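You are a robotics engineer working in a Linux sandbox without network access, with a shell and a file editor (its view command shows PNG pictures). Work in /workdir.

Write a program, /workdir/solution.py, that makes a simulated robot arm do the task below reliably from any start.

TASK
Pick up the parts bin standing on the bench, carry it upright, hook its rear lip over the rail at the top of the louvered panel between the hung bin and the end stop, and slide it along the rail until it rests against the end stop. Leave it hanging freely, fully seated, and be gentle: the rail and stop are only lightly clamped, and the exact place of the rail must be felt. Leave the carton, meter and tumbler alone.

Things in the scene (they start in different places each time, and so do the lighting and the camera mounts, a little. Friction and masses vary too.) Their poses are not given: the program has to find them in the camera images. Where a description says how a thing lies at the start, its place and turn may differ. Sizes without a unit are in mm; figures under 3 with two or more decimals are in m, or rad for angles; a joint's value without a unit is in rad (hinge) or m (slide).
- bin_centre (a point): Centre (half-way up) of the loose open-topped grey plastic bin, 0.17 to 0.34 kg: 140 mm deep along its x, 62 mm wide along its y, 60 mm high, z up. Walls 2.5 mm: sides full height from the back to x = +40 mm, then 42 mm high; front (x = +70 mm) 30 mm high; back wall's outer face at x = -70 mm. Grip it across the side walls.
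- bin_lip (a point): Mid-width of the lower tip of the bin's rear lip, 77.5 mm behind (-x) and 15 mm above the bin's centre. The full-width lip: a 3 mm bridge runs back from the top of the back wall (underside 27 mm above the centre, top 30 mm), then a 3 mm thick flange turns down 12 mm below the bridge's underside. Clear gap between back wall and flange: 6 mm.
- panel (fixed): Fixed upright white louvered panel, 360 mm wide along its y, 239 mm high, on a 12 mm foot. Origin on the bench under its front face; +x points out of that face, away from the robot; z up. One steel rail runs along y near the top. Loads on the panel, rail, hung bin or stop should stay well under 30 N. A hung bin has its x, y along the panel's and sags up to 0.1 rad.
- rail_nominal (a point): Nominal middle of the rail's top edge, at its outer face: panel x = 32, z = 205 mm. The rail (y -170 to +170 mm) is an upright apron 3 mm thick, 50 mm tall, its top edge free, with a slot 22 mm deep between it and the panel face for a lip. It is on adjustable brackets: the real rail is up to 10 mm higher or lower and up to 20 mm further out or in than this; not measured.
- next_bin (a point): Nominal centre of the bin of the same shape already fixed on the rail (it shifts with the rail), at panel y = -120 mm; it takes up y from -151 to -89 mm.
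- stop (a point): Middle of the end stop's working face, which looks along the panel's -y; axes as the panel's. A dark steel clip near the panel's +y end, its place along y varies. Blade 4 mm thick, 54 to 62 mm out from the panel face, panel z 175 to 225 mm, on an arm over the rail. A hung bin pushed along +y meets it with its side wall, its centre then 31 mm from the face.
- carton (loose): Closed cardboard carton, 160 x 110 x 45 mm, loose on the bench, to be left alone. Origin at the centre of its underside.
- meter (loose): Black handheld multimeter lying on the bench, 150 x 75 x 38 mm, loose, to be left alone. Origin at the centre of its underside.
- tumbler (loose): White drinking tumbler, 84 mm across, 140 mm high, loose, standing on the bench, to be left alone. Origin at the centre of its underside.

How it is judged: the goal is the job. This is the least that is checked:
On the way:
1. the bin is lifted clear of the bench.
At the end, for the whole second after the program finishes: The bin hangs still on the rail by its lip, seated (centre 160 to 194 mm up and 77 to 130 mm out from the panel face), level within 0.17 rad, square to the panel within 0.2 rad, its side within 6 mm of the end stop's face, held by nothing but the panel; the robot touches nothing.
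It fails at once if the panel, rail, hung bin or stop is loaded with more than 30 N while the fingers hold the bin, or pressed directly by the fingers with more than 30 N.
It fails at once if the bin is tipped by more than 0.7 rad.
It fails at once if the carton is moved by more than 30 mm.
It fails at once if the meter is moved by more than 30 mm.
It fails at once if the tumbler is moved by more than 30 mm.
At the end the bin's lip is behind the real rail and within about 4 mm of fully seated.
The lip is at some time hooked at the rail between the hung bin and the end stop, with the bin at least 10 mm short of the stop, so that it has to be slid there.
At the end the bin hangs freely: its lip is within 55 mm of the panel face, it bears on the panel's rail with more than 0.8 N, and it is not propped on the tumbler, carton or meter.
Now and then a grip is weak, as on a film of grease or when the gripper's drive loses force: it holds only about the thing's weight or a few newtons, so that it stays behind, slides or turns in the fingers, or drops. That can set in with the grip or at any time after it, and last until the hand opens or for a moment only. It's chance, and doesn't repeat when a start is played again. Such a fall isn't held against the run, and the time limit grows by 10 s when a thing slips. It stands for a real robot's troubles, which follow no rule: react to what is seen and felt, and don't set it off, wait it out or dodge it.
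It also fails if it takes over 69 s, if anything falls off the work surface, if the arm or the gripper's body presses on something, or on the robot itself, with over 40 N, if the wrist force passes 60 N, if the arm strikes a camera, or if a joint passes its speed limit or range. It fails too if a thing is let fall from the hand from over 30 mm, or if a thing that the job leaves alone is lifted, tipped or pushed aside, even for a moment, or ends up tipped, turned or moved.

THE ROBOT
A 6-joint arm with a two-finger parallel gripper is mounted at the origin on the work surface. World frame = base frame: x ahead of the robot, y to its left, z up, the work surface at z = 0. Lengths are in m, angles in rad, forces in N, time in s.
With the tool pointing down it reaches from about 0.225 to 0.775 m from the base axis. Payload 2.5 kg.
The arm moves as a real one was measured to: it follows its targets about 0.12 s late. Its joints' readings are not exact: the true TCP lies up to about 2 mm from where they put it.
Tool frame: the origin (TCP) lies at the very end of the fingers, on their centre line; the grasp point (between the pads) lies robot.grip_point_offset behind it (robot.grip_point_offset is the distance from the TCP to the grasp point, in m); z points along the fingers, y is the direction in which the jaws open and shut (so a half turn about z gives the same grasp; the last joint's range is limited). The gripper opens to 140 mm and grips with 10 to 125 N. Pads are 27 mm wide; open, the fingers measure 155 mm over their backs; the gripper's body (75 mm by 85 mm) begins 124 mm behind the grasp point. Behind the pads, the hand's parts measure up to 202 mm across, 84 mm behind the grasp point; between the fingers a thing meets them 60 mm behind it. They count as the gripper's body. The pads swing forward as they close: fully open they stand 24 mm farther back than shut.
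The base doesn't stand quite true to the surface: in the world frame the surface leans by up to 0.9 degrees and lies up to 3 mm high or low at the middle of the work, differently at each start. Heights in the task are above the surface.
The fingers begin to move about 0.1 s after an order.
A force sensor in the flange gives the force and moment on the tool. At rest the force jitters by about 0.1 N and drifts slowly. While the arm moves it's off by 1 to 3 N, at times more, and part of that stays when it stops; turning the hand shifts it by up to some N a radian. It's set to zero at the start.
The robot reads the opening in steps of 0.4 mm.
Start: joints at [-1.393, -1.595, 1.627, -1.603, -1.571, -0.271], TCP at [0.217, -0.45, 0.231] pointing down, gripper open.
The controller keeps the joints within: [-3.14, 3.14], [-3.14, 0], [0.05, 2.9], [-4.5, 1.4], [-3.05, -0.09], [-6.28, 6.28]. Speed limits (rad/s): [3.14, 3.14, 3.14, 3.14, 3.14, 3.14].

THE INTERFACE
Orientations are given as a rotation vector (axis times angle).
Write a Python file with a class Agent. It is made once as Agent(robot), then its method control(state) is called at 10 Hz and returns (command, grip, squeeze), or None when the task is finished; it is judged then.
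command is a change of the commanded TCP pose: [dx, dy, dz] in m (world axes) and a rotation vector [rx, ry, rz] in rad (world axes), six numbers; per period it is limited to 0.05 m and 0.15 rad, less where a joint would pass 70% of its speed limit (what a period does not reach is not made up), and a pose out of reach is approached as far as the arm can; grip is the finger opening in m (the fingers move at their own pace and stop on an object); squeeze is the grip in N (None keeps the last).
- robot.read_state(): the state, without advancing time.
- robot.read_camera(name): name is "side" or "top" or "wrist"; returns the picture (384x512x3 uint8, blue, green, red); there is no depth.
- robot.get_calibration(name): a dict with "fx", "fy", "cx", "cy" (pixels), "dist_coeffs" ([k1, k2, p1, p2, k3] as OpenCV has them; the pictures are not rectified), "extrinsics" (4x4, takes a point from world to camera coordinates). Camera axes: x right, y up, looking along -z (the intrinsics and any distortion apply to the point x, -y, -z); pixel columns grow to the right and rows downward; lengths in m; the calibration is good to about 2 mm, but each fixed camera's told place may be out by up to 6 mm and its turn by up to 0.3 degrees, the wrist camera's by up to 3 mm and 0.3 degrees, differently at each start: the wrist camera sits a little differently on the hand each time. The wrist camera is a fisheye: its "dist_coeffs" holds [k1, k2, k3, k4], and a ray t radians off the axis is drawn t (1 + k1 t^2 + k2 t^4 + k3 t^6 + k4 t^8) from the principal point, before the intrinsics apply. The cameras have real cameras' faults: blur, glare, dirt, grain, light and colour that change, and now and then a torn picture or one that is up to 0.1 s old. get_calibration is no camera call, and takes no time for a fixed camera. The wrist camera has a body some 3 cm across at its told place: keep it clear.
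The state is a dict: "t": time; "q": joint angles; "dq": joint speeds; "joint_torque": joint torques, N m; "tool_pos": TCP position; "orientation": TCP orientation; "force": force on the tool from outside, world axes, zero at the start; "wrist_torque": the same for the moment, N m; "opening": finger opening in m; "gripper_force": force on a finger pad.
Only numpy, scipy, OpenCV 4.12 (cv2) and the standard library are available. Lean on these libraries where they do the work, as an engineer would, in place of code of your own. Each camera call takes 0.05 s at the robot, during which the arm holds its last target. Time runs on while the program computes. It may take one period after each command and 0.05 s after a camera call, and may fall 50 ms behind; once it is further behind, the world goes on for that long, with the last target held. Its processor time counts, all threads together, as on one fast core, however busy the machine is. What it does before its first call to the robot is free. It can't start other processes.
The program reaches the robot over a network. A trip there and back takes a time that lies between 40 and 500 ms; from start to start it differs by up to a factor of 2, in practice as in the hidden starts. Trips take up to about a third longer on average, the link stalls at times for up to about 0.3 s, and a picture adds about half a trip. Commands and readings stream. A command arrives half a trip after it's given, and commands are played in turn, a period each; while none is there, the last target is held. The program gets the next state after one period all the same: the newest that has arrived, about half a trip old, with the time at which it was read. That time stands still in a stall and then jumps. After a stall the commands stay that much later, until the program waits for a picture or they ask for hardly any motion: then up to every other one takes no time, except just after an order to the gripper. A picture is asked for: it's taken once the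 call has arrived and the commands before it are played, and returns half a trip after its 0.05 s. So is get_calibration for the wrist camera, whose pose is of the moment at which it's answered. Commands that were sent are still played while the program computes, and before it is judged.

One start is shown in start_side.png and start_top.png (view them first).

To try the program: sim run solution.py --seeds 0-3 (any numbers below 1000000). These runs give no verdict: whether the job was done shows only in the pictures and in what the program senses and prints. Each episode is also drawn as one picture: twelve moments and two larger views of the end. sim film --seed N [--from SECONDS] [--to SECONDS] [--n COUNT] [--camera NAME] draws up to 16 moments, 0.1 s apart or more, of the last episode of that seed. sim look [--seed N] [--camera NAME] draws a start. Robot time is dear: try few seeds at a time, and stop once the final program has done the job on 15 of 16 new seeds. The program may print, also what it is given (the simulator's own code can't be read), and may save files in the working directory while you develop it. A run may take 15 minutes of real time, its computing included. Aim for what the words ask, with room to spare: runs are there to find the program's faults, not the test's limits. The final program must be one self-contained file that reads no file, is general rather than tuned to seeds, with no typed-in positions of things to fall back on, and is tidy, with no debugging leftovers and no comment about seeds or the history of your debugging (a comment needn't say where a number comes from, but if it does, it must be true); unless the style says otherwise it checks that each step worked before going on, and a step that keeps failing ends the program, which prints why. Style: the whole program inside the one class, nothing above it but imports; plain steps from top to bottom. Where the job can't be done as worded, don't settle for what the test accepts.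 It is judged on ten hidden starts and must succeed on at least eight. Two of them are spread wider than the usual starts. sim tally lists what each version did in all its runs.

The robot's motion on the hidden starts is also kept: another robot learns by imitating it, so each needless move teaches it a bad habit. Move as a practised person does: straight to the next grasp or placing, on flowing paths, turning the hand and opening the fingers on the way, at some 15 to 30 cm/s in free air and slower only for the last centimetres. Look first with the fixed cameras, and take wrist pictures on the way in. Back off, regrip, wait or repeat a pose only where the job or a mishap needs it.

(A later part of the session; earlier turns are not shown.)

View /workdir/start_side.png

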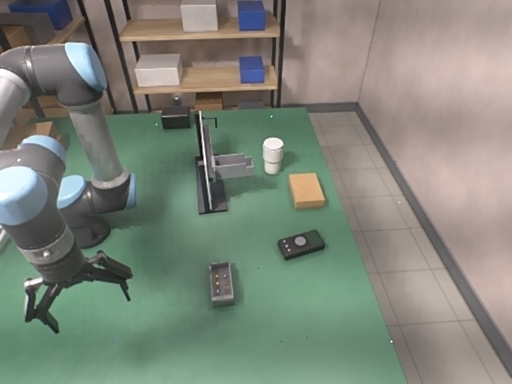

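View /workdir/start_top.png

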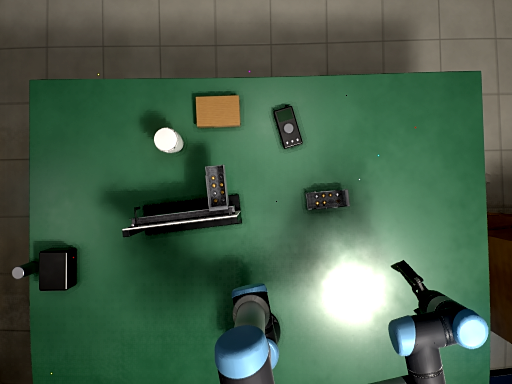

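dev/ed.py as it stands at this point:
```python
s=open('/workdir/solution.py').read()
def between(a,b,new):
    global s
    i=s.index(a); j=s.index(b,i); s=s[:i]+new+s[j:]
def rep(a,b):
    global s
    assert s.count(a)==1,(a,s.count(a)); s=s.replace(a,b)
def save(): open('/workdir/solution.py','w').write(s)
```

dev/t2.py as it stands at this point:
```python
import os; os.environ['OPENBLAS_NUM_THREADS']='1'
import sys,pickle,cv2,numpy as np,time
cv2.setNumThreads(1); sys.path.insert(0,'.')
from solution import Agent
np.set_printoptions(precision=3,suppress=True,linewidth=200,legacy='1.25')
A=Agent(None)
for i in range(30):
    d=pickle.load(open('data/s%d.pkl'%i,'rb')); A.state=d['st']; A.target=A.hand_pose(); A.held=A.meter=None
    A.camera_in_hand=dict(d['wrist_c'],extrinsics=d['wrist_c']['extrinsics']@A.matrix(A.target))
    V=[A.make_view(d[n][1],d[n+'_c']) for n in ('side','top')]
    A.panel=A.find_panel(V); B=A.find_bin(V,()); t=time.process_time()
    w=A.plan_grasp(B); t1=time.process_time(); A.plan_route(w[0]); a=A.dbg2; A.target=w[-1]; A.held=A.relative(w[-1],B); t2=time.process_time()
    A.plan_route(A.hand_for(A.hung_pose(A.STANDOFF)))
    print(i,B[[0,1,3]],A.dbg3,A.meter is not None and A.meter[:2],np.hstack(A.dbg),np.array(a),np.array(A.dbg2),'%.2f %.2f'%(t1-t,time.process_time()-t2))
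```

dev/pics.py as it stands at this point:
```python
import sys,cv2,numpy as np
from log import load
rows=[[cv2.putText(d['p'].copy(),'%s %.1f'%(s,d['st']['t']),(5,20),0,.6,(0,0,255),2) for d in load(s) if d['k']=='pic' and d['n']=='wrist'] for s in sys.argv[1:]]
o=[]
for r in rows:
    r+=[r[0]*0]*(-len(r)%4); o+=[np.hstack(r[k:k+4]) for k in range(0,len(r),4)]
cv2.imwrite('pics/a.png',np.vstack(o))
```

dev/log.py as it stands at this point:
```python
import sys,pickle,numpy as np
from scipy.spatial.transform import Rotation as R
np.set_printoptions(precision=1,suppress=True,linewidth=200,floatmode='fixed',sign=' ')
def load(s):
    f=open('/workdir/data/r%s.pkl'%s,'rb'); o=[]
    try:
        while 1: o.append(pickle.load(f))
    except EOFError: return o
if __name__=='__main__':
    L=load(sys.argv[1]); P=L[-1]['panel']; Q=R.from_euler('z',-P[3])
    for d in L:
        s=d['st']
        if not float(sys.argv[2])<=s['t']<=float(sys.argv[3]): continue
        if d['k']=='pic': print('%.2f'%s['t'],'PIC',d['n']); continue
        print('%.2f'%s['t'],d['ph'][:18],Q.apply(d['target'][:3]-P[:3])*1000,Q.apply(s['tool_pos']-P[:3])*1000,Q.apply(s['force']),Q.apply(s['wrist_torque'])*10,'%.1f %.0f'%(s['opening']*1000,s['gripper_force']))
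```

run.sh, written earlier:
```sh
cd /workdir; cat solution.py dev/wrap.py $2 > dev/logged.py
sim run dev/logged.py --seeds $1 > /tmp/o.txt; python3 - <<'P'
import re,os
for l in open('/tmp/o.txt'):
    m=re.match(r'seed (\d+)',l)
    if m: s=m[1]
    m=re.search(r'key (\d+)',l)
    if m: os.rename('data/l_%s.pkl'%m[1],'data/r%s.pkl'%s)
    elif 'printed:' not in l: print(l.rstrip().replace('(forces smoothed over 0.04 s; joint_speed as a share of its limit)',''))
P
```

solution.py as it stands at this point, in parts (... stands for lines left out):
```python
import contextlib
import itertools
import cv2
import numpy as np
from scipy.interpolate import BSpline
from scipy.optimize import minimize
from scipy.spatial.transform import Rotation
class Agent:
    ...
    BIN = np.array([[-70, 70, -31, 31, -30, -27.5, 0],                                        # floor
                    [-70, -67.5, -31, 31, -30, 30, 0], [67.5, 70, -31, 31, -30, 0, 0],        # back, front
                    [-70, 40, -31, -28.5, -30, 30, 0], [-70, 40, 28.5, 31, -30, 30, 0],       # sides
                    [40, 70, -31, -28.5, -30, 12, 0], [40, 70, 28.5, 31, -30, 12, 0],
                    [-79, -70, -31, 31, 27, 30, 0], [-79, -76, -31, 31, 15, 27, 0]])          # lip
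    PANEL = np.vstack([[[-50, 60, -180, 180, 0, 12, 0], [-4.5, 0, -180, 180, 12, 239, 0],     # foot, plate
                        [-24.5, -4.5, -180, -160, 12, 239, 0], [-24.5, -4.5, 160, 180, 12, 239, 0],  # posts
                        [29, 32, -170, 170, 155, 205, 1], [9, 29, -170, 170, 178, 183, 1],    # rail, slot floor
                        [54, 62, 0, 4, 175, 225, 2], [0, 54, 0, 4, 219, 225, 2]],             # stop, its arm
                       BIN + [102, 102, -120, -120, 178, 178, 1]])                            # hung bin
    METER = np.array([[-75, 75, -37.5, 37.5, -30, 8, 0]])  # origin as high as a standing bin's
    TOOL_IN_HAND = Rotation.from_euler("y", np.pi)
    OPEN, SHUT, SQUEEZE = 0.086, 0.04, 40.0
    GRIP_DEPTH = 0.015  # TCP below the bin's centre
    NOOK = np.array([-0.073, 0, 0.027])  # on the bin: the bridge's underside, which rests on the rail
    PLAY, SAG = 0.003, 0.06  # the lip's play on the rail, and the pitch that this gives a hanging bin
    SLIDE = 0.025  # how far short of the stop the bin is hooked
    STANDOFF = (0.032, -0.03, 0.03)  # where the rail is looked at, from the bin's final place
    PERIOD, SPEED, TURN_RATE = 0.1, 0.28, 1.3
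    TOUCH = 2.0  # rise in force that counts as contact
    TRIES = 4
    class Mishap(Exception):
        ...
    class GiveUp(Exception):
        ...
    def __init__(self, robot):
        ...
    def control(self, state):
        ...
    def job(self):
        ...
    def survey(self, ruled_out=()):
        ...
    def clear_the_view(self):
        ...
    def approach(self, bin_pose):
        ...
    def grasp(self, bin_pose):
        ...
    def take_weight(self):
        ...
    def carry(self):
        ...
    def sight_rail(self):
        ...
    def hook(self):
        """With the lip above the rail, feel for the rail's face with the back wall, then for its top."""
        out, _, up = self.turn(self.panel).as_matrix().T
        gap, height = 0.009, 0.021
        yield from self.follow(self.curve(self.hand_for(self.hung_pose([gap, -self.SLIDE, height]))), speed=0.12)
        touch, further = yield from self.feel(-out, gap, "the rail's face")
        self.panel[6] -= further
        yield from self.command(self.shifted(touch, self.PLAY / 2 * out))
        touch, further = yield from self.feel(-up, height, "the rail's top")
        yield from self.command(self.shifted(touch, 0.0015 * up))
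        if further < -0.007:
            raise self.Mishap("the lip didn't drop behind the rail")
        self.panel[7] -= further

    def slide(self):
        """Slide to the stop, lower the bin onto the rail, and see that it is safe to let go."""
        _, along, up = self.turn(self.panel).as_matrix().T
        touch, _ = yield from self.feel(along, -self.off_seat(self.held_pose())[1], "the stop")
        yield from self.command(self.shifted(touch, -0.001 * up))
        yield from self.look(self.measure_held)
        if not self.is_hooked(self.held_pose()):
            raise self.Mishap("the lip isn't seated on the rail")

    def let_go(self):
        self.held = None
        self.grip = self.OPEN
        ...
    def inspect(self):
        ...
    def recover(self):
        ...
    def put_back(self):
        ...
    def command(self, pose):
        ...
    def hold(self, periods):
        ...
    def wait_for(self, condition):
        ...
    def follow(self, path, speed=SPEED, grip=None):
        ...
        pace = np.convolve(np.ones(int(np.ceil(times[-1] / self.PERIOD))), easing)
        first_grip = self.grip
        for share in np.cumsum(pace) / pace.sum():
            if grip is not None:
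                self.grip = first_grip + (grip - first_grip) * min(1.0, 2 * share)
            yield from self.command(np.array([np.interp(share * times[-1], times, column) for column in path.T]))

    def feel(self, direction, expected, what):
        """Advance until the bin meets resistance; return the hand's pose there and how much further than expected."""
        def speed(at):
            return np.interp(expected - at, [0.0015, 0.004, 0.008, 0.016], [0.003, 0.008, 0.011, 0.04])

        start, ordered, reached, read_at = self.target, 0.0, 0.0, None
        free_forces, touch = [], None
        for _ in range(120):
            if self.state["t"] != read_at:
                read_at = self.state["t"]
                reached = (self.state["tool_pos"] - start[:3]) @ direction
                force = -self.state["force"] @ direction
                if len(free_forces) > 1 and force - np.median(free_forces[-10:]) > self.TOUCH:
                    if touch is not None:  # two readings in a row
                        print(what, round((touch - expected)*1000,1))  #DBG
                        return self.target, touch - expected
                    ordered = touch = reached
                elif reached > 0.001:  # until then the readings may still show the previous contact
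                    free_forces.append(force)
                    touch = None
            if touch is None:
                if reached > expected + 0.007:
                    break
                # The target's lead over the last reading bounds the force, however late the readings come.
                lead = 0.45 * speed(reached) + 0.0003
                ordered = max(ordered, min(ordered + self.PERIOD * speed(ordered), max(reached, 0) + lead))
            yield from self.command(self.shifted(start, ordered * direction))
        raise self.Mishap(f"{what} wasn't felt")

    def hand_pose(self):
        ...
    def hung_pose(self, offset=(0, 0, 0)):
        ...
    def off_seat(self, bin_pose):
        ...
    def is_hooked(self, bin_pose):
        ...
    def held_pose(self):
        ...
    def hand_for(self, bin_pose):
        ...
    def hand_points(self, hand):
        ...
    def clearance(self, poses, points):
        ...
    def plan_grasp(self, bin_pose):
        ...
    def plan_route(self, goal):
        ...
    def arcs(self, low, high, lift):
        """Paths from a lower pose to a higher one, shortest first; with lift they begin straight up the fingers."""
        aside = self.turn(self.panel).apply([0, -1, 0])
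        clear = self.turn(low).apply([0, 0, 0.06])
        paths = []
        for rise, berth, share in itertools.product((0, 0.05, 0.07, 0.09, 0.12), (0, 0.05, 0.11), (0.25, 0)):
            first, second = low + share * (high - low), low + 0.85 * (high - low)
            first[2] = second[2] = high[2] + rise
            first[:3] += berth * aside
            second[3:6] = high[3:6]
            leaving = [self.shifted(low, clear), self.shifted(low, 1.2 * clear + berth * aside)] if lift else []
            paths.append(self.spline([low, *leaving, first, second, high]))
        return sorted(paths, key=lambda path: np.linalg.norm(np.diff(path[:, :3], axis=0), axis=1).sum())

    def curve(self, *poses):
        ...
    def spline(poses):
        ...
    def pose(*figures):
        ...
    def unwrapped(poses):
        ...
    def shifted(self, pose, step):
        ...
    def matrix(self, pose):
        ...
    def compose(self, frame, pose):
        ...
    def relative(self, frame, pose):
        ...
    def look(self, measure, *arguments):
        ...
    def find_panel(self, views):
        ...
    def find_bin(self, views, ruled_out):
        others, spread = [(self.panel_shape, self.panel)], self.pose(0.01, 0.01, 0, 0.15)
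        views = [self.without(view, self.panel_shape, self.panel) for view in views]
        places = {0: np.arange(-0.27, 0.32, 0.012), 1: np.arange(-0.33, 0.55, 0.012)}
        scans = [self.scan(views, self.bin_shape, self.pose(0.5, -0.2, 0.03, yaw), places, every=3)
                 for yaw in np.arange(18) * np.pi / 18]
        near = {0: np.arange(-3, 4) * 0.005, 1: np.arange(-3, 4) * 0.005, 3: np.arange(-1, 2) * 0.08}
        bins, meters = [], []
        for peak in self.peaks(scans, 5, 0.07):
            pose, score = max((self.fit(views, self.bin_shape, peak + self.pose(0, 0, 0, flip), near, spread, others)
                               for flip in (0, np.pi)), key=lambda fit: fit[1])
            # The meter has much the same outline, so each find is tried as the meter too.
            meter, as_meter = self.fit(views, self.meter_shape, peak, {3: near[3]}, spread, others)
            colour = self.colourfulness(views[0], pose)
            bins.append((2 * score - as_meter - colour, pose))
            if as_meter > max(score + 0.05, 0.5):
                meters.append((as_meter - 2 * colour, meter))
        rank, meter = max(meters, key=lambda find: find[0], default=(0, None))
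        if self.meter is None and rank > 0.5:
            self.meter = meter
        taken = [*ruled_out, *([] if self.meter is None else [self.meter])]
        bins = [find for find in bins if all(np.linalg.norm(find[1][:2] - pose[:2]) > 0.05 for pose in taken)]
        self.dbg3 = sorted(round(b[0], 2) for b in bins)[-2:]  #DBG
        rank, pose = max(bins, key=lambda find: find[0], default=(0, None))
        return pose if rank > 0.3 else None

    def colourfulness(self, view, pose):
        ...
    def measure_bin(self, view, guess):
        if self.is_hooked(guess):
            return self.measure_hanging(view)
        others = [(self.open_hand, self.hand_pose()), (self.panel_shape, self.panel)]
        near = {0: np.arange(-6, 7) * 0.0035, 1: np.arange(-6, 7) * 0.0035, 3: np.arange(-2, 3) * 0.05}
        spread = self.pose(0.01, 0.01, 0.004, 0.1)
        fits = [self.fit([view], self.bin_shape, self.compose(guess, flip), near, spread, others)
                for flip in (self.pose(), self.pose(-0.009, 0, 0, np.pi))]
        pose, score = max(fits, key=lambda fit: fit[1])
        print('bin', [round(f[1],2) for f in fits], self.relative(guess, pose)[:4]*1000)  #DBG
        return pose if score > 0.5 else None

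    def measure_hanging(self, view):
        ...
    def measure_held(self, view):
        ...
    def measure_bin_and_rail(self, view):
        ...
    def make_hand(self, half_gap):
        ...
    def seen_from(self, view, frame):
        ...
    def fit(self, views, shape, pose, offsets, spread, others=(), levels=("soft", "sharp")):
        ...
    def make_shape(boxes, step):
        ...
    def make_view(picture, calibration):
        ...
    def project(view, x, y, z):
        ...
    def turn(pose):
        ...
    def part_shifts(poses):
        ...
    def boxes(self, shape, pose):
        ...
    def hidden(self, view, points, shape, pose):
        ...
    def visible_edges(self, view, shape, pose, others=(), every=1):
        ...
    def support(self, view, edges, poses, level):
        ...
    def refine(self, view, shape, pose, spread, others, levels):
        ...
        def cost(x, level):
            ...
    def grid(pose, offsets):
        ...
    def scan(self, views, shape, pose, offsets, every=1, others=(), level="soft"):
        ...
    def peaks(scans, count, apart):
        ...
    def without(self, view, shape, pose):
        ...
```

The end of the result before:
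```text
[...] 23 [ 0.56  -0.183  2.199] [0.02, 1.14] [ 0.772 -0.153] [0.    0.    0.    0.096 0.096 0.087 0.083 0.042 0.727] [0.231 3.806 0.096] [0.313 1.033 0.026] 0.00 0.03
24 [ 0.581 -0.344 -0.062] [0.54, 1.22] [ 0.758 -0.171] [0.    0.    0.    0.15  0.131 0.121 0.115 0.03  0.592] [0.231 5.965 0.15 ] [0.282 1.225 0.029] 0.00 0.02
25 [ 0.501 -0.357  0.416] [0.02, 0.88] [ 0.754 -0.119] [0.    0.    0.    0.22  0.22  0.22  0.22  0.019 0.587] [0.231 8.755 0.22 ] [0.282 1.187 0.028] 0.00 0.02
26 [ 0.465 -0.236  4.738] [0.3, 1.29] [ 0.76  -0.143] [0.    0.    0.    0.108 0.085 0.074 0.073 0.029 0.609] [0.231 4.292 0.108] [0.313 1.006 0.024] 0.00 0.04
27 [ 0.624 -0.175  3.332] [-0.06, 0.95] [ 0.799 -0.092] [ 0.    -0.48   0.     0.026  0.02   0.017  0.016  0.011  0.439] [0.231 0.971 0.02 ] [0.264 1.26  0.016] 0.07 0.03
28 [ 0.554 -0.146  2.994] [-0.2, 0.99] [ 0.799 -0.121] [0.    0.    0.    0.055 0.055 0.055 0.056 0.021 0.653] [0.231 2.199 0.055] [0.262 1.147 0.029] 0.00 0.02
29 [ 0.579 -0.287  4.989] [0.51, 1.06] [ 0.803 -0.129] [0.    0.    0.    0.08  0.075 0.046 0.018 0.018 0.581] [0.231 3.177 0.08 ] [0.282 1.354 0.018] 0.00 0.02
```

```bash
cd /workdir/dev; python3 - <<'E'
from ed import *
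rep('''        aside = self.turn(self.panel).apply([0, -1, 0])
        clear =''','''        out, aside = self.turn(self.panel).apply([[1, 0, 0], [0, -1, 0]])
        clear =''')
rep('''            first[:3] += berth * aside
''','''            first[:3] += berth * aside + share * max((high - low)[:3] @ out, 0) * out
''')
rep("low + 0.85 * (high - low)","low + 0.9 * (high - low)")
save()
E
cd ..; python3 dev/t2.py | awk -F'[][]' '{print $1,$(NF-3),"|",$(NF-1),$NF}' | column -c 200; bash dev/run.sh 3-5; bash dev/run.sh 10,11,27
```

```text
seed 3: ran (19.32 s, 0.88 s of it while the program computed)
  peaks : {'wrist_N': 8.37, 'joint_speed': 0.53}
    bin [1.13, 0.78] [ 3.2 -7.6 -6.1  8.9]
    held 1.32 [-0.1 -0.3  0.2 -0.5  2. ] 1.33 [-0.2 -0.3  0.6 -0.9  4.7]
    panel 0.72 [  0.9   6.9  -4.9  10.8 -11.5  -2.   -1.5  -4. ] [ -2.   -5.3 124.5] 0.68 0.38
    the rail's face -0.6
    the rail's top 1.1
    the stop -1.2
    held 1.21 [-0.   0.   0.   3.1  2. ] 1.2 [ 0.  -0.   0.3  1.8  1.5]
    hanging 1.11 [ 0.8 -2.3 -3.8  1.3 51.9] [ 2.3 -2.3 -0.1]
    Done: the bin hangs on the rail against the stop.
seed 4: ran (20.34 s, 1.08 s of it while the program computed)
  peaks : {'wrist_N': 7.69, 'joint_speed': 0.6}
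    bin [1.2, 0.95] [2.5 3.6 0.4 0.3]
    held 1.2 [-0.8 -0.3 -0.3  1.3  9.3] 1.08 [ -0.8  -2.1  -5.7 -15.   25.3]
    panel 0.81 [ 2.9 -2.2 -0.5 14.7  1.8 -1.8 -2.5  4.5] [ -4.5   4.1 143.5] 0.7 0.4
    the rail's face 0.3
    the rail's top 0.7
    the stop -0.9
    held 1.13 [ 0.  -0.   0.3 -1.3  6.6] 1.2 [ 0.1 -2.2 -7.8 -3.6 -0.4]
    hanging 0.89 [ 2.  -1.2 -4.4 -4.2 59.4] [ 3.7 -0.9 -0.1]
    Done: the bin hangs on the rail against the stop.
seed 5: ran (21.27 s, 1.07 s of it while the program computed)
  peaks : {'wrist_N': 7.72, 'joint_speed': 0.34}
    bin [0.7, 0.62] [-7.3 -0.5 -2.5 -0.7]
    held 1.39 [ 0.   0.5 -2.8  2.8  3.2] 1.43 [ 0.   0.6 -2.8  3.4  2.8]
    panel 0.75 [-1.2  2.9 -5.2 14.2  2.3  3.2 -0.9 -2.3] [ -3.   -3.8 119. ] 0.61 0.23
    the rail's face 0.4
    the rail's top 1.9
    the stop -1.6
    held 1.36 [-0.  -0.1  0.   0.4  0. ] 1.36 [-0.1 -0.   0.   1.  -1.2]
    hanging 1.07 [ 1.6 -2.8 -4.  -7.7 53.8] [ 3.2 -2.2 -0.1]
    Done: the bin hangs on the rail against the stop.
seed 3 drawn, picture: /workdir/pics/film_37_3.png
seed 4 drawn, picture: /workdir/pics/film_37_4.png
seed 5 drawn, picture: /workdir/pics/film_37_5.png
3 run
seed 10: ran (21.89 s, 0.95 s of it while the program computed)
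  peaks : {'wrist_N': 8.85, 'joint_speed': 0.51}
    bin [1.25, 0.89] [ 5.4 -3.1 -0.6  8. ]
    held 1.66 [-0.1 -2.2 -0.8 -0.2 -2.8] 1.66 [-0.1 -2.2 -1.  -0.3 -1.4]
    panel 0.78 [ 3.5 -5.7 -1.4 16.1  5.3  0.9 -5.   3.2] [-14.7   2.7 136.5] 0.89 0.33
    the rail's face -0.5
    the rail's top 1.1
    the stop -0.5
    held 1.19 [ 0.  -0.   0.   0.4  0.2] 1.05 [ -9.4  -0.    4.2  -0.7 -84.9]
    hanging 1.08 [ 0.6 -0.7 -3.9 -4.6 63.6] [ 2.5 -0.3  0.7]
    Done: the bin hangs on the rail against the stop.
seed 11: ran (29.23 s, 1.66 s of it while the program computed)
  peaks : {'wrist_N': 6.29, 'joint_speed': 0.52}
    bin [0.41, 0.33] [  6.8  14.6   0.7 -71.9]
    bin [0.42, 0.33] [  7.   14.6   0.1 -76.6]
    bin [1.12, 0.78] [ 2.  -4.5 -4.6 -7.2]
    held 1.28 [-0.2  0.8 -3.   1.2 -0.3] 1.28 [-0.3  0.8 -2.7  0.   5.1]
    panel 0.73 [ 8.5  2.5 -7.3  3.1 -7.5  2.9 -1.7 -4.8] [ 17.2  -5.9 100. ] 0.38 0.11
    the rail's face 0.1
    the rail's top 0.5
    the stop -0.8
    held 0.93 [-0.1 -0.1  0.1 -2.5  4.4] 0.93 [-14.8   0.1   0.1  -9.   87.6]
    hanging 0.83 [ 1.6 -0.5 -3.9  1.9 58.6] [ 3.3 -0.7  0.3]
    Done: the bin hangs on the rail against the stop.
seed 27: ran (20.17 s, 1.09 s of it while the program computed)
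  peaks : {'wrist_N': 11.81, 'joint_speed': 0.42}
    bin [0.81, 0.5] [-1.2 -2.6 -1.  12. ]
    held 1.03 [-0.   1.7  0.1  8.4 17.2] 1.04 [ 0.   1.9  0.2 14.  16.7]
    panel 0.62 [-0.7  0.8 -2.2  9.9 -2.4 -0.9 -0.8  4.9] [ 13.7   6.1 100. ] 0.54 0.25
    the rail's face 1.8
    the rail's top -5.4
    the stop -1.1
    held 0.82 [-1.8 -0.   0.2 -1.7 29.9] 0.84 [-1.9 -0.2 -0.3 -3.  31.8]
    hanging 0.79 [ 2.1 -0.7 -5.3  4.4 57.3] [ 3.8 -1.  -1.2]
    Done: the bin hangs on the rail against the stop.
seed 10 drawn, picture: /workdir/pics/film_40_10.png
seed 11 drawn, picture: /workdir/pics/film_40_11.png
seed 27 drawn, picture: /workdir/pics/film_40_27.png
3 run
bash: column: command not found
```

```bash
cd /workdir; python3 dev/pics.py 27 11 10 5; python3 dev/log.py 27 10 18.5 | cut -c1-130
```

View /workdir/pics/a.png

```text
10.32 PIC wrist
10.47 hook/follow [ 150.5   38.6  194.4] [ 158.7   36.7  196.1] [-3.5 -1.0 -2.5] [-0.1 12.5  0.1] 61.5 40
10.57 hook/follow [ 142.2   40.5  192.4] [ 158.6   36.7  196.1] [-3.2 -0.9 -2.5] [-0.2 11.9  0.1] 61.5 40
10.68 hook/follow [ 135.9   42.0  191.0] [ 157.0   37.1  195.6] [-2.5 -0.9 -2.4] [-0.1 11.3 -0.0] 61.5 40
10.78 hook/follow [ 133.8   42.5  190.5] [ 151.8   38.3  194.5] [-2.8 -0.6 -1.5] [-0.0 11.7  0.0] 61.5 41
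10.88 hook/feel [ 132.4   42.5  190.5] [ 145.4   39.8  192.9] [-3.2 -1.2 -2.0] [-0.1 13.0  0.1] 61.5 41
10.97 hook/feel [ 131.3   42.5  190.5] [ 139.3   41.2  191.5] [-3.5 -0.1 -2.2] [  0.2  13.5   0.2] 61.5 41
11.07 hook/feel [ 130.3   42.5  190.5] [ 135.6   42.0  190.7] [-3.6  0.1 -2.5] [  0.2  13.3   0.2] 61.5 41
11.18 hook/feel [ 129.4   42.5  190.5] [ 133.2   42.4  190.3] [-3.9 -0.3 -2.2] [  0.1  13.2   0.2] 61.5 41
11.28 hook/feel [ 128.6   42.5  190.5] [ 131.8   42.4  190.2] [-3.4 -0.7 -2.3] [-0.1 12.9  0.1] 61.5 41
11.38 hook/feel [ 127.8   42.5  190.5] [ 130.8   42.4  190.2] [-3.6 -0.8 -2.4] [-0.1 12.9  0.1] 61.5 41
11.47 hook/feel [ 127.2   42.5  190.5] [ 129.9   42.4  190.2] [-2.9 -0.7 -2.4] [-0.1 12.8  0.1] 61.5 41
11.57 hook/feel [ 126.8   42.5  190.4] [ 129.0   42.5  190.2] [-3.3 -0.8 -2.3] [-0.1 12.8  0.1] 61.5 41
11.67 hook/feel [ 126.4   42.5  190.4] [ 128.2   42.4  190.2] [-3.6 -0.7 -2.5] [-0.0 13.0  0.1] 61.5 41
11.77 hook/feel [ 126.1   42.5  190.4] [ 127.5   42.4  190.2] [-3.4 -0.9 -2.6] [-0.1 12.9  0.1] 61.5 41
11.88 hook/feel [ 125.8   42.5  190.4] [ 126.9   42.5  190.2] [-3.3 -0.8 -2.7] [-0.2 12.9  0.1] 61.5 41
11.96 hook/feel [ 125.5   42.5  190.4] [ 126.6   42.5  190.2] [-3.2 -0.7 -2.6] [-0.1 12.8  0.0] 61.5 41
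12.07 hook/feel [ 125.2   42.5  190.4] [ 126.1   42.5  190.2] [-3.2 -0.9 -2.3] [-0.2 12.8  0.0] 61.5 41
12.17 hook/feel [ 124.9   42.5  190.4] [ 125.8   42.5  190.2] [-3.6 -1.1 -2.4] [-0.2 12.9  0.1] 61.5 41
12.28 hook/feel [ 124.6   42.5  190.4] [ 125.5   42.5  190.2] [-3.6 -1.1 -2.8] [-0.2 12.9  0.0] 61.5 41
12.37 hook/feel [ 124.3   42.5  190.4] [ 125.2   42.5  190.2] [-3.4 -1.0 -2.7] [-0.2 13.0  0.1] 61.5 41
12.47 hook/feel [ 124.0   42.5  190.4] [ 124.9   42.4  190.2] [-3.6 -0.8 -2.6] [-0.2 13.0  0.0] 61.5 41
12.56 hook/feel [ 123.7   42.5  190.4] [ 124.7   42.5  190.2] [-3.5 -0.9 -2.4] [-0.3 12.9  0.1] 61.5 41
12.68 hook/feel [ 123.4   42.5  190.4] [ 124.3   42.5  190.2] [-3.5 -0.8 -2.9] [-0.2 12.9  0.1] 61.5 41
12.77 hook/feel [ 123.1   42.5  190.4] [ 124.1   42.4  190.2] [-3.1 -0.7 -2.8] [-0.1 12.9  0.1] 61.5 41
12.88 hook/feel [ 122.8   42.5  190.4] [ 123.7   42.5  190.1] [-3.3 -0.8 -2.5] [-0.0 12.9  0.1] 61.5 41
12.97 hook/feel [ 122.5   42.5  190.4] [ 123.4   42.5  190.1] [-3.2 -0.4 -2.5] [-0.0 12.8  0.1] 61.5 41
13.07 hook/feel [ 122.2   42.5  190.4] [ 123.1   42.5  190.2] [-2.4 -0.6 -2.4] [ 0.0  9.6  0.3] 61.5 40
13.18 hook/feel [ 123.0   42.5  190.4] [ 123.0   42.5  190.4] [ 0.8 -1.0 -3.4] [ 0.1  1.6  1.0] 61.2 41
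13.27 hook [ 124.5   42.5  190.4] [ 122.9   42.4  190.6] [ 3.4 -0.7 -3.9] [ 0.2 -5.6  1.5] 61.2 41
13.28 hook/feel [ 124.5   42.5  186.4] [ 122.9   42.4  190.6] [ 3.4 -0.4 -3.8] [ 0.2 -6.2  1.6] 61.2 41
13.47 hook/feel [ 124.5   42.4  182.4] [ 123.0   42.4  190.7] [ 1.5 -0.7 -2.1] [ 0.0 -2.0  1.2] 61.2 41
13.57 hook/feel [ 124.5   42.4  179.5] [ 123.2   42.4  190.4] [-3.7 -0.7 -2.7] [-0.0 13.3  0.1] 61.2 41
13.65 hook/feel [ 124.5   42.4  177.7] [ 123.9   42.5  189.9] [-3.0 -0.6 -2.0] [-0.1 12.3  0.1] 61.2 41
13.75 hook/feel [ 124.6   42.4  176.5] [ 124.3   42.5  187.2] [-3.7  0.2 -2.1] [  0.2  12.8   0.2] 61.2 41
13.88 hook/feel [ 124.6   42.4  175.5] [ 124.4   42.5  182.6] [-3.0 -1.0 -2.2] [-0.1 12.9  0.1] 61.2 41
13.97 hook/feel [ 124.6   42.4  174.5] [ 124.4   42.5  179.7] [-3.3 -0.7 -2.1] [-0.0 12.9  0.1] 61.2 41
14.07 hook/feel [ 124.6   42.4  173.6] [ 124.4   42.5  177.7] [-2.5 -1.0 -2.0] [  0.0  12.7   0.1] 61.2 41
14.18 hook/feel [ 124.6   42.4  172.8] [ 124.4   42.5  176.3] [-3.4 -0.7 -2.1] [-0.1 12.9  0.2] 61.2 41
14.27 hook/feel [ 124.6   42.4  172.1] [ 124.4   42.4  175.4] [-3.5 -0.6 -2.0] [-0.1 12.8  0.1] 61.2 41
14.38 hook/feel [ 124.6   42.4  174.8] [ 124.7   42.5  174.8] [-4.6 -0.9  4.8] [  1.8  10.2   0.4] 61.2 42
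14.47 hook [ 124.6   42.4  176.3] [ 125.0   42.5  174.6] [-5.1 -0.3  9.0] [ 3.1  8.3  0.6] 61.5 43
14.57 slide/feel [ 124.6   46.4  176.3] [ 125.2   42.5  174.3] [-5.4 -0.4 10.8] [ 3.1  7.3  0.5] 61.5 43
14.68 slide/feel [ 124.6   50.4  176.3] [ 125.1   42.5  174.1] [-1.5 -0.3  6.1] [ 2.6  2.3 -0.1] 61.2 42
14.78 slide/feel [ 124.6   54.4  176.3] [ 124.5   42.4  174.7] [-3.3  0.2 -2.7] [  0.2  13.3   0.1] 61.2 42
14.84 slide/feel [ 124.6   57.4  176.3] [ 124.4   42.7  175.4] [-3.4 -0.7 -2.5] [-0.6 12.7 -0.2] 61.2 42
14.97 slide/feel [ 124.6   59.2  176.3] [ 124.4   46.4  176.0] [-3.5 -1.1 -2.7] [-0.3 13.0 -0.0] 61.2 42
15.07 slide/feel [ 124.6   60.4  176.3] [ 124.4   49.9  176.0] [-4.0 -0.8 -2.3] [-0.2 13.0  0.0] 61.2 42
15.16 slide/feel [ 124.6   61.4  176.3] [ 124.4   53.4  176.0] [-4.0 -0.9 -2.2] [  0.0  13.0   0.1] 61.2 42
15.28 slide/feel [ 124.6   62.4  176.3] [ 124.4   56.9  176.0] [-3.5 -0.6 -2.3] [  0.0  13.0   0.3] 61.2 42
15.38 slide/feel [ 124.6   63.3  176.3] [ 124.4   58.9  176.0] [-3.5 -1.2 -2.5] [-0.1 13.0  0.1] 61.2 42
15.45 slide/feel [ 124.6   64.1  176.3] [ 124.4   59.9  176.0] [-3.6 -0.6 -2.7] [-0.1 13.0  0.1] 61.2 42
15.57 slide/feel [ 124.6   64.7  176.3] [ 124.4   61.2  176.0] [-4.2 -0.8 -2.7] [-0.1 13.1  0.2] 61.2 42
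15.68 slide/feel [ 124.6   65.3  176.3] [ 124.4   62.3  176.0] [-4.0 -1.1 -1.9] [-0.2 13.0  0.1] 61.2 42
15.77 slide/feel [ 124.6   65.7  176.3] [ 124.4   63.1  176.0] [-3.7 -1.2 -2.0] [-0.1 12.9  0.1] 61.2 42
15.88 slide/feel [ 124.6   66.1  176.3] [ 124.4   64.0  176.0] [-3.8 -0.5 -2.5] [-0.1 13.0  0.1] 61.2 42
15.96 slide/feel [ 124.6   66.4  176.3] [ 124.4   64.6  176.0] [-4.0 -0.8 -2.3] [-0.1 13.0  0.1] 61.2 42
16.07 slide/feel [ 124.6   66.7  176.3] [ 124.4   65.2  176.0] [-3.9 -1.0 -2.4] [-0.2 13.0 -0.0] 61.2 42
16.18 slide/feel [ 124.6   67.0  176.3] [ 124.4   65.7  176.0] [-3.9 -1.3 -2.5] [-0.2 13.0  0.0] 61.2 42
16.28 slide/feel [ 124.6   67.3  176.3] [ 124.4   66.0  176.0] [-3.8 -1.5 -2.4] [-0.3 13.0  0.1] 61.2 42
16.38 slide/feel [ 124.6   67.6  176.3] [ 124.4   66.2  176.0] [-4.0 -2.9 -2.2] [-4.0 13.5 -1.3] 61.2 42
16.47 slide/feel [ 124.6   66.3  176.3] [ 124.4   66.3  176.0] [-5.1 -4.8 -2.0] [-8.8 14.4 -3.1] 61.2 42
16.57 slide [ 124.6   66.3  175.3] [ 124.4   66.4  176.0] [-5.3 -6.8 -1.7] [-14.4  15.4  -5.1] 61.2 42
16.67 slide/look/hold [ 124.6   66.3  175.3] [ 124.4   66.4  176.0] [-5.9 -9.2 -1.4] [-19.3  16.2  -6.8] 61.2 42
16.77 slide/look/hold [ 124.6   66.3  175.3] [ 124.5   66.3  176.0] [-5.4 -7.2 -1.7] [-15.6  15.4  -5.5] 61.2 42
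17.19 PIC wrist
16.85 let_go/wait_for/ho [ 124.6   66.3  175.3] [ 124.4   66.2  175.9] [-4.3 -3.5 -1.8] [-6.4 13.2 -2.3] 61.2 42
17.29 let_go/wait_for/ho [ 124.6   66.3  175.3] [ 124.4   66.2  175.0] [-3.8 -1.8 -2.0] [-2.5 12.8 -0.8] 61.2 42
17.38 let_go/wait_for/ho [ 124.6   66.3  175.3] [ 124.4   66.2  175.0] [-3.5 -1.8 -1.8] [-2.5 12.7 -0.9] 61.2 42
17.48 let_go/follow [ 123.8   66.3  176.7] [ 124.5   66.3  175.2] [-3.4 -0.6 -0.0] [-0.1 10.3  0.1] 75.3 0
17.59 let_go/follow [ 120.8   66.3  182.1] [ 124.5   66.3  175.3] [-3.4 -0.7 -0.1] [-0.1 10.5  0.1] 86.2 0
17.69 let_go/follow [ 114.8   66.3  193.1] [ 124.5   66.3  175.3] [-3.5 -0.8 -0.6] [-0.2 10.4  0.1] 86.2 0
17.79 let_go/follow [ 106.6   66.3  208.2] [ 124.0   66.3  176.1] [-3.7 -0.7 -1.0] [-0.1 10.6  0.1] 86.2 0
17.89 let_go/follow [  98.4   66.4  223.3] [ 122.0   66.3  179.6] [-3.4 -0.9 -1.7] [-0.2 10.6  0.0] 86.2 0
18.00 let_go/follow [  92.4   66.4  234.3] [ 117.1   66.3  188.5] [-3.0 -0.9 -2.6] [-0.2 10.6  0.0] 86.2 0
18.07 let_go/follow [  89.4   66.4  239.7] [ 112.7   66.3  196.7] [-2.7 -1.7 -1.6] [-0.3 10.8  0.0] 86.2 0
18.07 let_go/follow [  88.6   66.4  241.1] [ 112.7   66.3  196.7] [-2.7 -1.7 -1.6] [-0.3 10.8  0.0] 86.2 0
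18.28 inspect/look/hold [  88.6   66.4  241.1] [  97.3   66.4  225.8] [-4.0 -1.0  0.0] [-0.2 10.7  0.1] 86.2 0
18.39 inspect/look/hold [  88.6   66.4  241.1] [  93.0   66.4  233.7] [-3.1 -1.2 -0.9] [-0.1 10.6 -0.0] 86.2 0
18.49  [  88.6   66.4  241.1] [  90.4   66.4  238.2] [-3.4 -0.6 -0.3] [-0.1 10.4  0.1] 86.2 0
```

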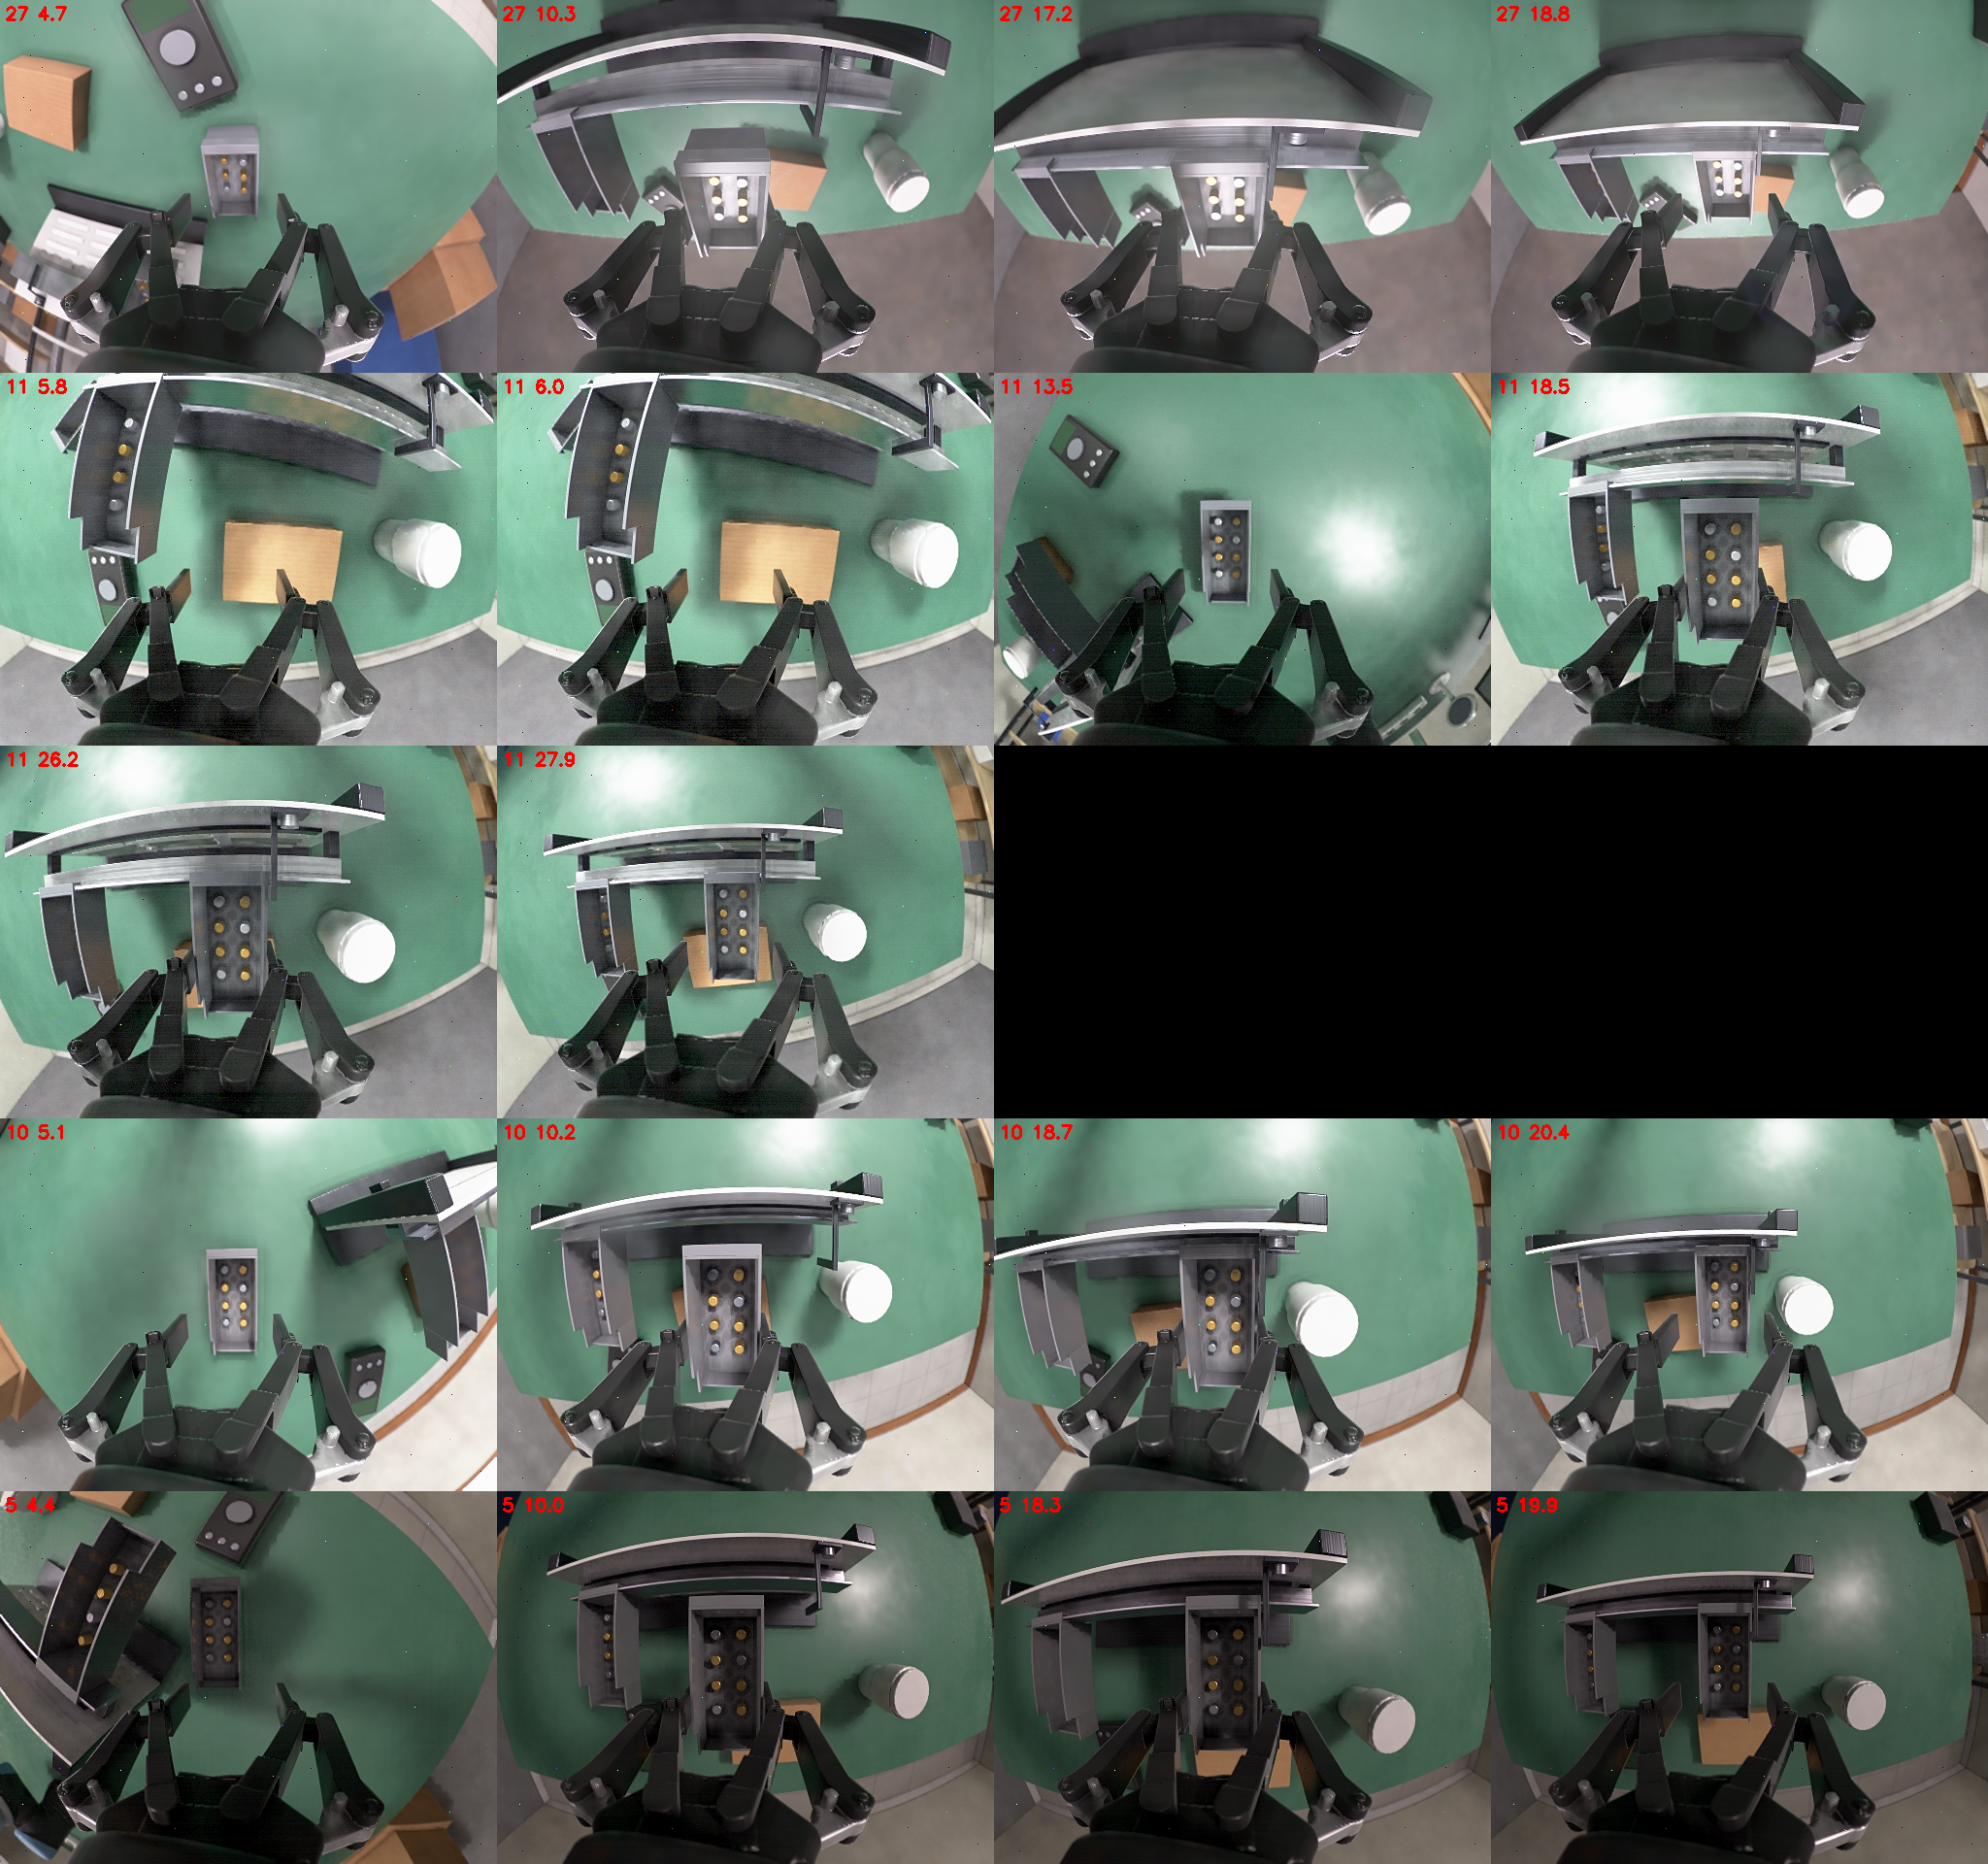

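```bash
cd /workdir/dev; python3 - <<'E'
from ed import *
rep('''        others, spread = [(self.panel_shape, self.panel)], self.pose(0.01, 0.01, 0, 0.15)
''','''        spread = self.pose(0.01, 0.01, 0, 0.15)
''')
rep("flip), near, spread, others)\n                               for","flip), near, spread)\n                               for")
rep("{3: near[3]}, spread, others)","{3: near[3]}, spread)")
rep('''        if further < -0.007:
            raise self.Mishap("the lip didn't drop behind the rail")
''','''        if further < -0.005:  # the lip's tip may be standing on the rail: a light tug tells
            centred = self.target
            yield from self.hold(4)
            yield from self.feel(out, self.PLAY / 2, "the lip's hold behind the rail", blind=-0.001)
            yield from self.command(centred)
''')
rep('''    def feel(self, direction, expected, what):
        """Advance until the bin meets resistance; return the hand's pose there and how much further than expected."""
''','''    def feel(self, direction, expected, what, blind=0.001):
        """Advance until the bin meets resistance; return the hand's pose there and how much further than expected.

        Forces are ignored over the blind distance, where they may still show the previous contact.
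        """
''')
rep("elif reached > 0.001:  # until then the readings may still show the previous contact","elif reached > blind:")
rep('''        touch, _ = yield from self.feel(along, -self.off_seat(self.held_pose())[1], "the stop")
''','''        touch, further = yield from self.feel(along, -self.off_seat(self.held_pose())[1], "the stop")
''')
rep('''            raise self.Mishap("the lip isn't seated on the rail")
''','''            raise self.Mishap("the lip isn't seated on the rail")
        if further < -0.004:
            raise self.Mishap("the bin stuck before the stop")
        self.panel[8] += further
''')
save()
E
cd ..; for j in 0 1; do sed "s/d\[n\]\[1\]/d[n][$j]/" dev/t2.py > /tmp/t2.py; python3 /tmp/t2.py | awk -F'[][]' '{print $1,$2,"|",$4,"|",$(NF-1),$NF}' > /tmp/$j.txt; done; paste /tmp/0.txt /tmp/1.txt
```

```text
0   0.63  -0.22   6.037 | 0.29, 0.96 | 0.263 1.42  0.029  0.00 0.02	0   0.63  -0.22   6.034 | 0.27, 0.97 | 0.263 1.422 0.029  0.00 0.02
1   0.564 -0.314  4.39  | 0.05, 0.84 | 0.311 1.066 0.026  0.00 0.02	1   0.564 -0.314  4.395 | 0.08, 0.84 | 0.311 1.066 0.026  0.00 0.02
2   0.519 -0.244  3.965 | 0.44, 1.02 | 0.262 1.169 0.029  0.00 0.01	2   0.518 -0.244  3.966 | 0.41, 1.03 | 0.262 1.167 0.029  0.00 0.01
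3   0.429 -0.209  2.563 | 0.59, 1.03 | 0.312 1.143 0.027  0.00 0.03	3   0.429 -0.209  2.563 | 0.52, 1.02 | 0.312 1.136 0.027  0.00 0.05
4   0.534 -0.126  6.017 | 0.07, 0.73 | 0.264 1.104 0.013  0.03 0.03	4   0.534 -0.126  6.018 | -0.07, 0.79 | 0.264 1.283 0.015  0.03 0.03
5   0.609 -0.222  3.641 | 0.4, 0.71 | 0.281 1.2   0.018  0.03 0.04	5   0.609 -0.222  3.638 | 0.4, 0.69 | 0.282 1.2   0.017  0.04 0.04
6   0.536 -0.23   4.64  | -0.08, 0.77 | 0.265 1.161 0.029  0.00 0.01	6   0.537 -0.231  4.634 | -0.12, 0.77 | 0.265 1.161 0.029  0.00 0.01
7   0.591 -0.136  0.734 | 0.05, 1.0 | 0.261 1.012 0.025  0.00 0.03	7   0.591 -0.136  0.731 | 0.0, 1.01 | 0.261 1.015 0.025  0.00 0.03
8   0.531 -0.278  5.695 | -0.13, 1.04 | 0.314 1.194 0.029  0.00 0.03	8   0.531 -0.278  5.697 | -0.12, 1.05 | 0.314 1.207 0.029  0.00 0.02
9   0.513 -0.336  0.52  | 0.4, 1.01 | 0.283 1.001 0.024  0.00 0.02	9   0.513 -0.335  0.522 | 0.39, 0.98 | 0.283 1.001 0.024  0.00 0.01
10   0.551 -0.247  5.631 | 0.29, 0.93 | 0.312 1.159 0.029  0.00 0.02	10   0.55  -0.247  5.633 | 0.24, 0.95 | 0.312 1.171 0.029  0.00 0.02
11  0.714 0.088 3.128 | 0.34, 0.35 | 0.282 1.085 0.023  0.00 0.03	11   0.457 -0.15   2.234 | 0.07, 0.38 | 0.282 1.088 0.025  0.00 0.03
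12   0.612 -0.247  3.943 | 0.2, 0.85 | 0.263 1.167 0.029  0.00 0.01	12   0.612 -0.247  3.942 | 0.45, 0.85 | 0.263 1.168 0.029  0.00 0.01
13   0.533 -0.117  3.839 | -0.06, 0.88 | 0.258 1.231 0.029  0.00 0.03	13   0.533 -0.117  3.837 | -0.03, 0.84 | 0.259 1.231 0.029  0.00 0.03
14   0.651 -0.17   5.781 | 0.1, 1.21 | 0.263 1.245 0.029  0.00 0.01	14   0.651 -0.17   5.783 | 0.12, 1.19 | 0.265 1.249 0.029  0.00 0.01
15   0.488 -0.23   3.976 | -0.13, 1.01 | 0.284 1.177 0.029  0.00 0.01	15   0.488 -0.23   3.974 | -0.13, 1.02 | 0.283 1.182 0.029  0.00 0.01
16   0.503 -0.258  0.433 | 0.53, 0.8 | 0.285 1.237 0.02   0.00 0.03	16   0.503 -0.258  0.428 | 0.54, 0.8 | 0.285 1.248 0.02   0.00 0.04
17   0.549 -0.313  4.979 | 1.03, 1.1 | 0.312 1.155 0.029  0.00 0.02	17   0.549 -0.313  4.978 | 0.59, 1.03 | 0.312 1.137 0.029  0.00 0.03
18   0.548 -0.248  0.449 | 0.14, 0.82 | 0.264 1.186 0.029  0.00 0.02	18   0.548 -0.249  0.452 | 0.14, 0.85 | 0.264 1.187 0.029  0.00 0.01
19   0.569 -0.173  6.138 | 0.2, 1.0 | 0.263 1.041 0.026  0.00 0.01	19   0.569 -0.173  6.139 | 0.14, 0.99 | 0.263 1.04  0.026  0.00 0.01
20   0.564 -0.157  3.959 | 0.38, 0.69 | 0.264 1.161 0.029  0.00 0.03	20   0.563 -0.157  3.957 | -0.07, 0.68 | 0.264 1.16  0.029  0.00 0.02
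21   0.552 -0.239  3.973 | 0.41, 0.87 | 0.283 1.357 0.029  0.00 0.02	21   0.552 -0.24   3.974 | 0.4, 0.88 | 0.283 1.36  0.029  0.00 0.02
22   0.616 -0.288  5.891 | 0.67, 1.27 | 0.263 1.014 0.025  0.00 0.02	22   0.616 -0.288  5.893 | 0.7, 1.26 | 0.262 1.013 0.025  0.00 0.01
23   0.56  -0.182  2.197 | -0.05, 1.1 | 0.263 1.035 0.025  0.00 0.03	23   0.56  -0.183  2.199 | -0.03, 1.14 | 0.263 1.035 0.025  0.00 0.03
24   0.581 -0.344 -0.062 | 0.71, 1.23 | 0.282 1.375 0.029  0.00 0.02	24   0.581 -0.344 -0.062 | 0.54, 1.22 | 0.282 1.375 0.029  0.00 0.02
25   0.501 -0.358  0.411 | -0.1, 0.84 | 0.262 1.079 0.027  0.00 0.01	25   0.501 -0.357  0.416 | 0.02, 0.88 | 0.262 1.074 0.027  0.00 0.01
26   0.465 -0.236  4.739 | 0.33, 1.29 | 0.314 1.163 0.028  0.00 0.03	26   0.465 -0.236  4.738 | 0.23, 1.29 | 0.313 1.163 0.028  0.00 0.04
27   0.624 -0.175  3.331 | -0.13, 1.01 | 0.264 1.254 0.016  0.05 0.03	27   0.624 -0.175  3.33  | -0.12, 1.0 | 0.264 1.263 0.017  0.07 0.03
28   0.554 -0.146  2.993 | -0.19, 1.0 | 0.262 1.157 0.029  0.00 0.04	28   0.554 -0.146  2.994 | -0.2, 0.99 | 0.262 1.157 0.029  0.00 0.02
29   0.579 -0.287  4.992 | 0.49, 1.04 | 0.282 1.317 0.018  0.00 0.02	29   0.579 -0.287  4.989 | 0.51, 1.06 | 0.282 1.321 0.018  0.00 0.02
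```

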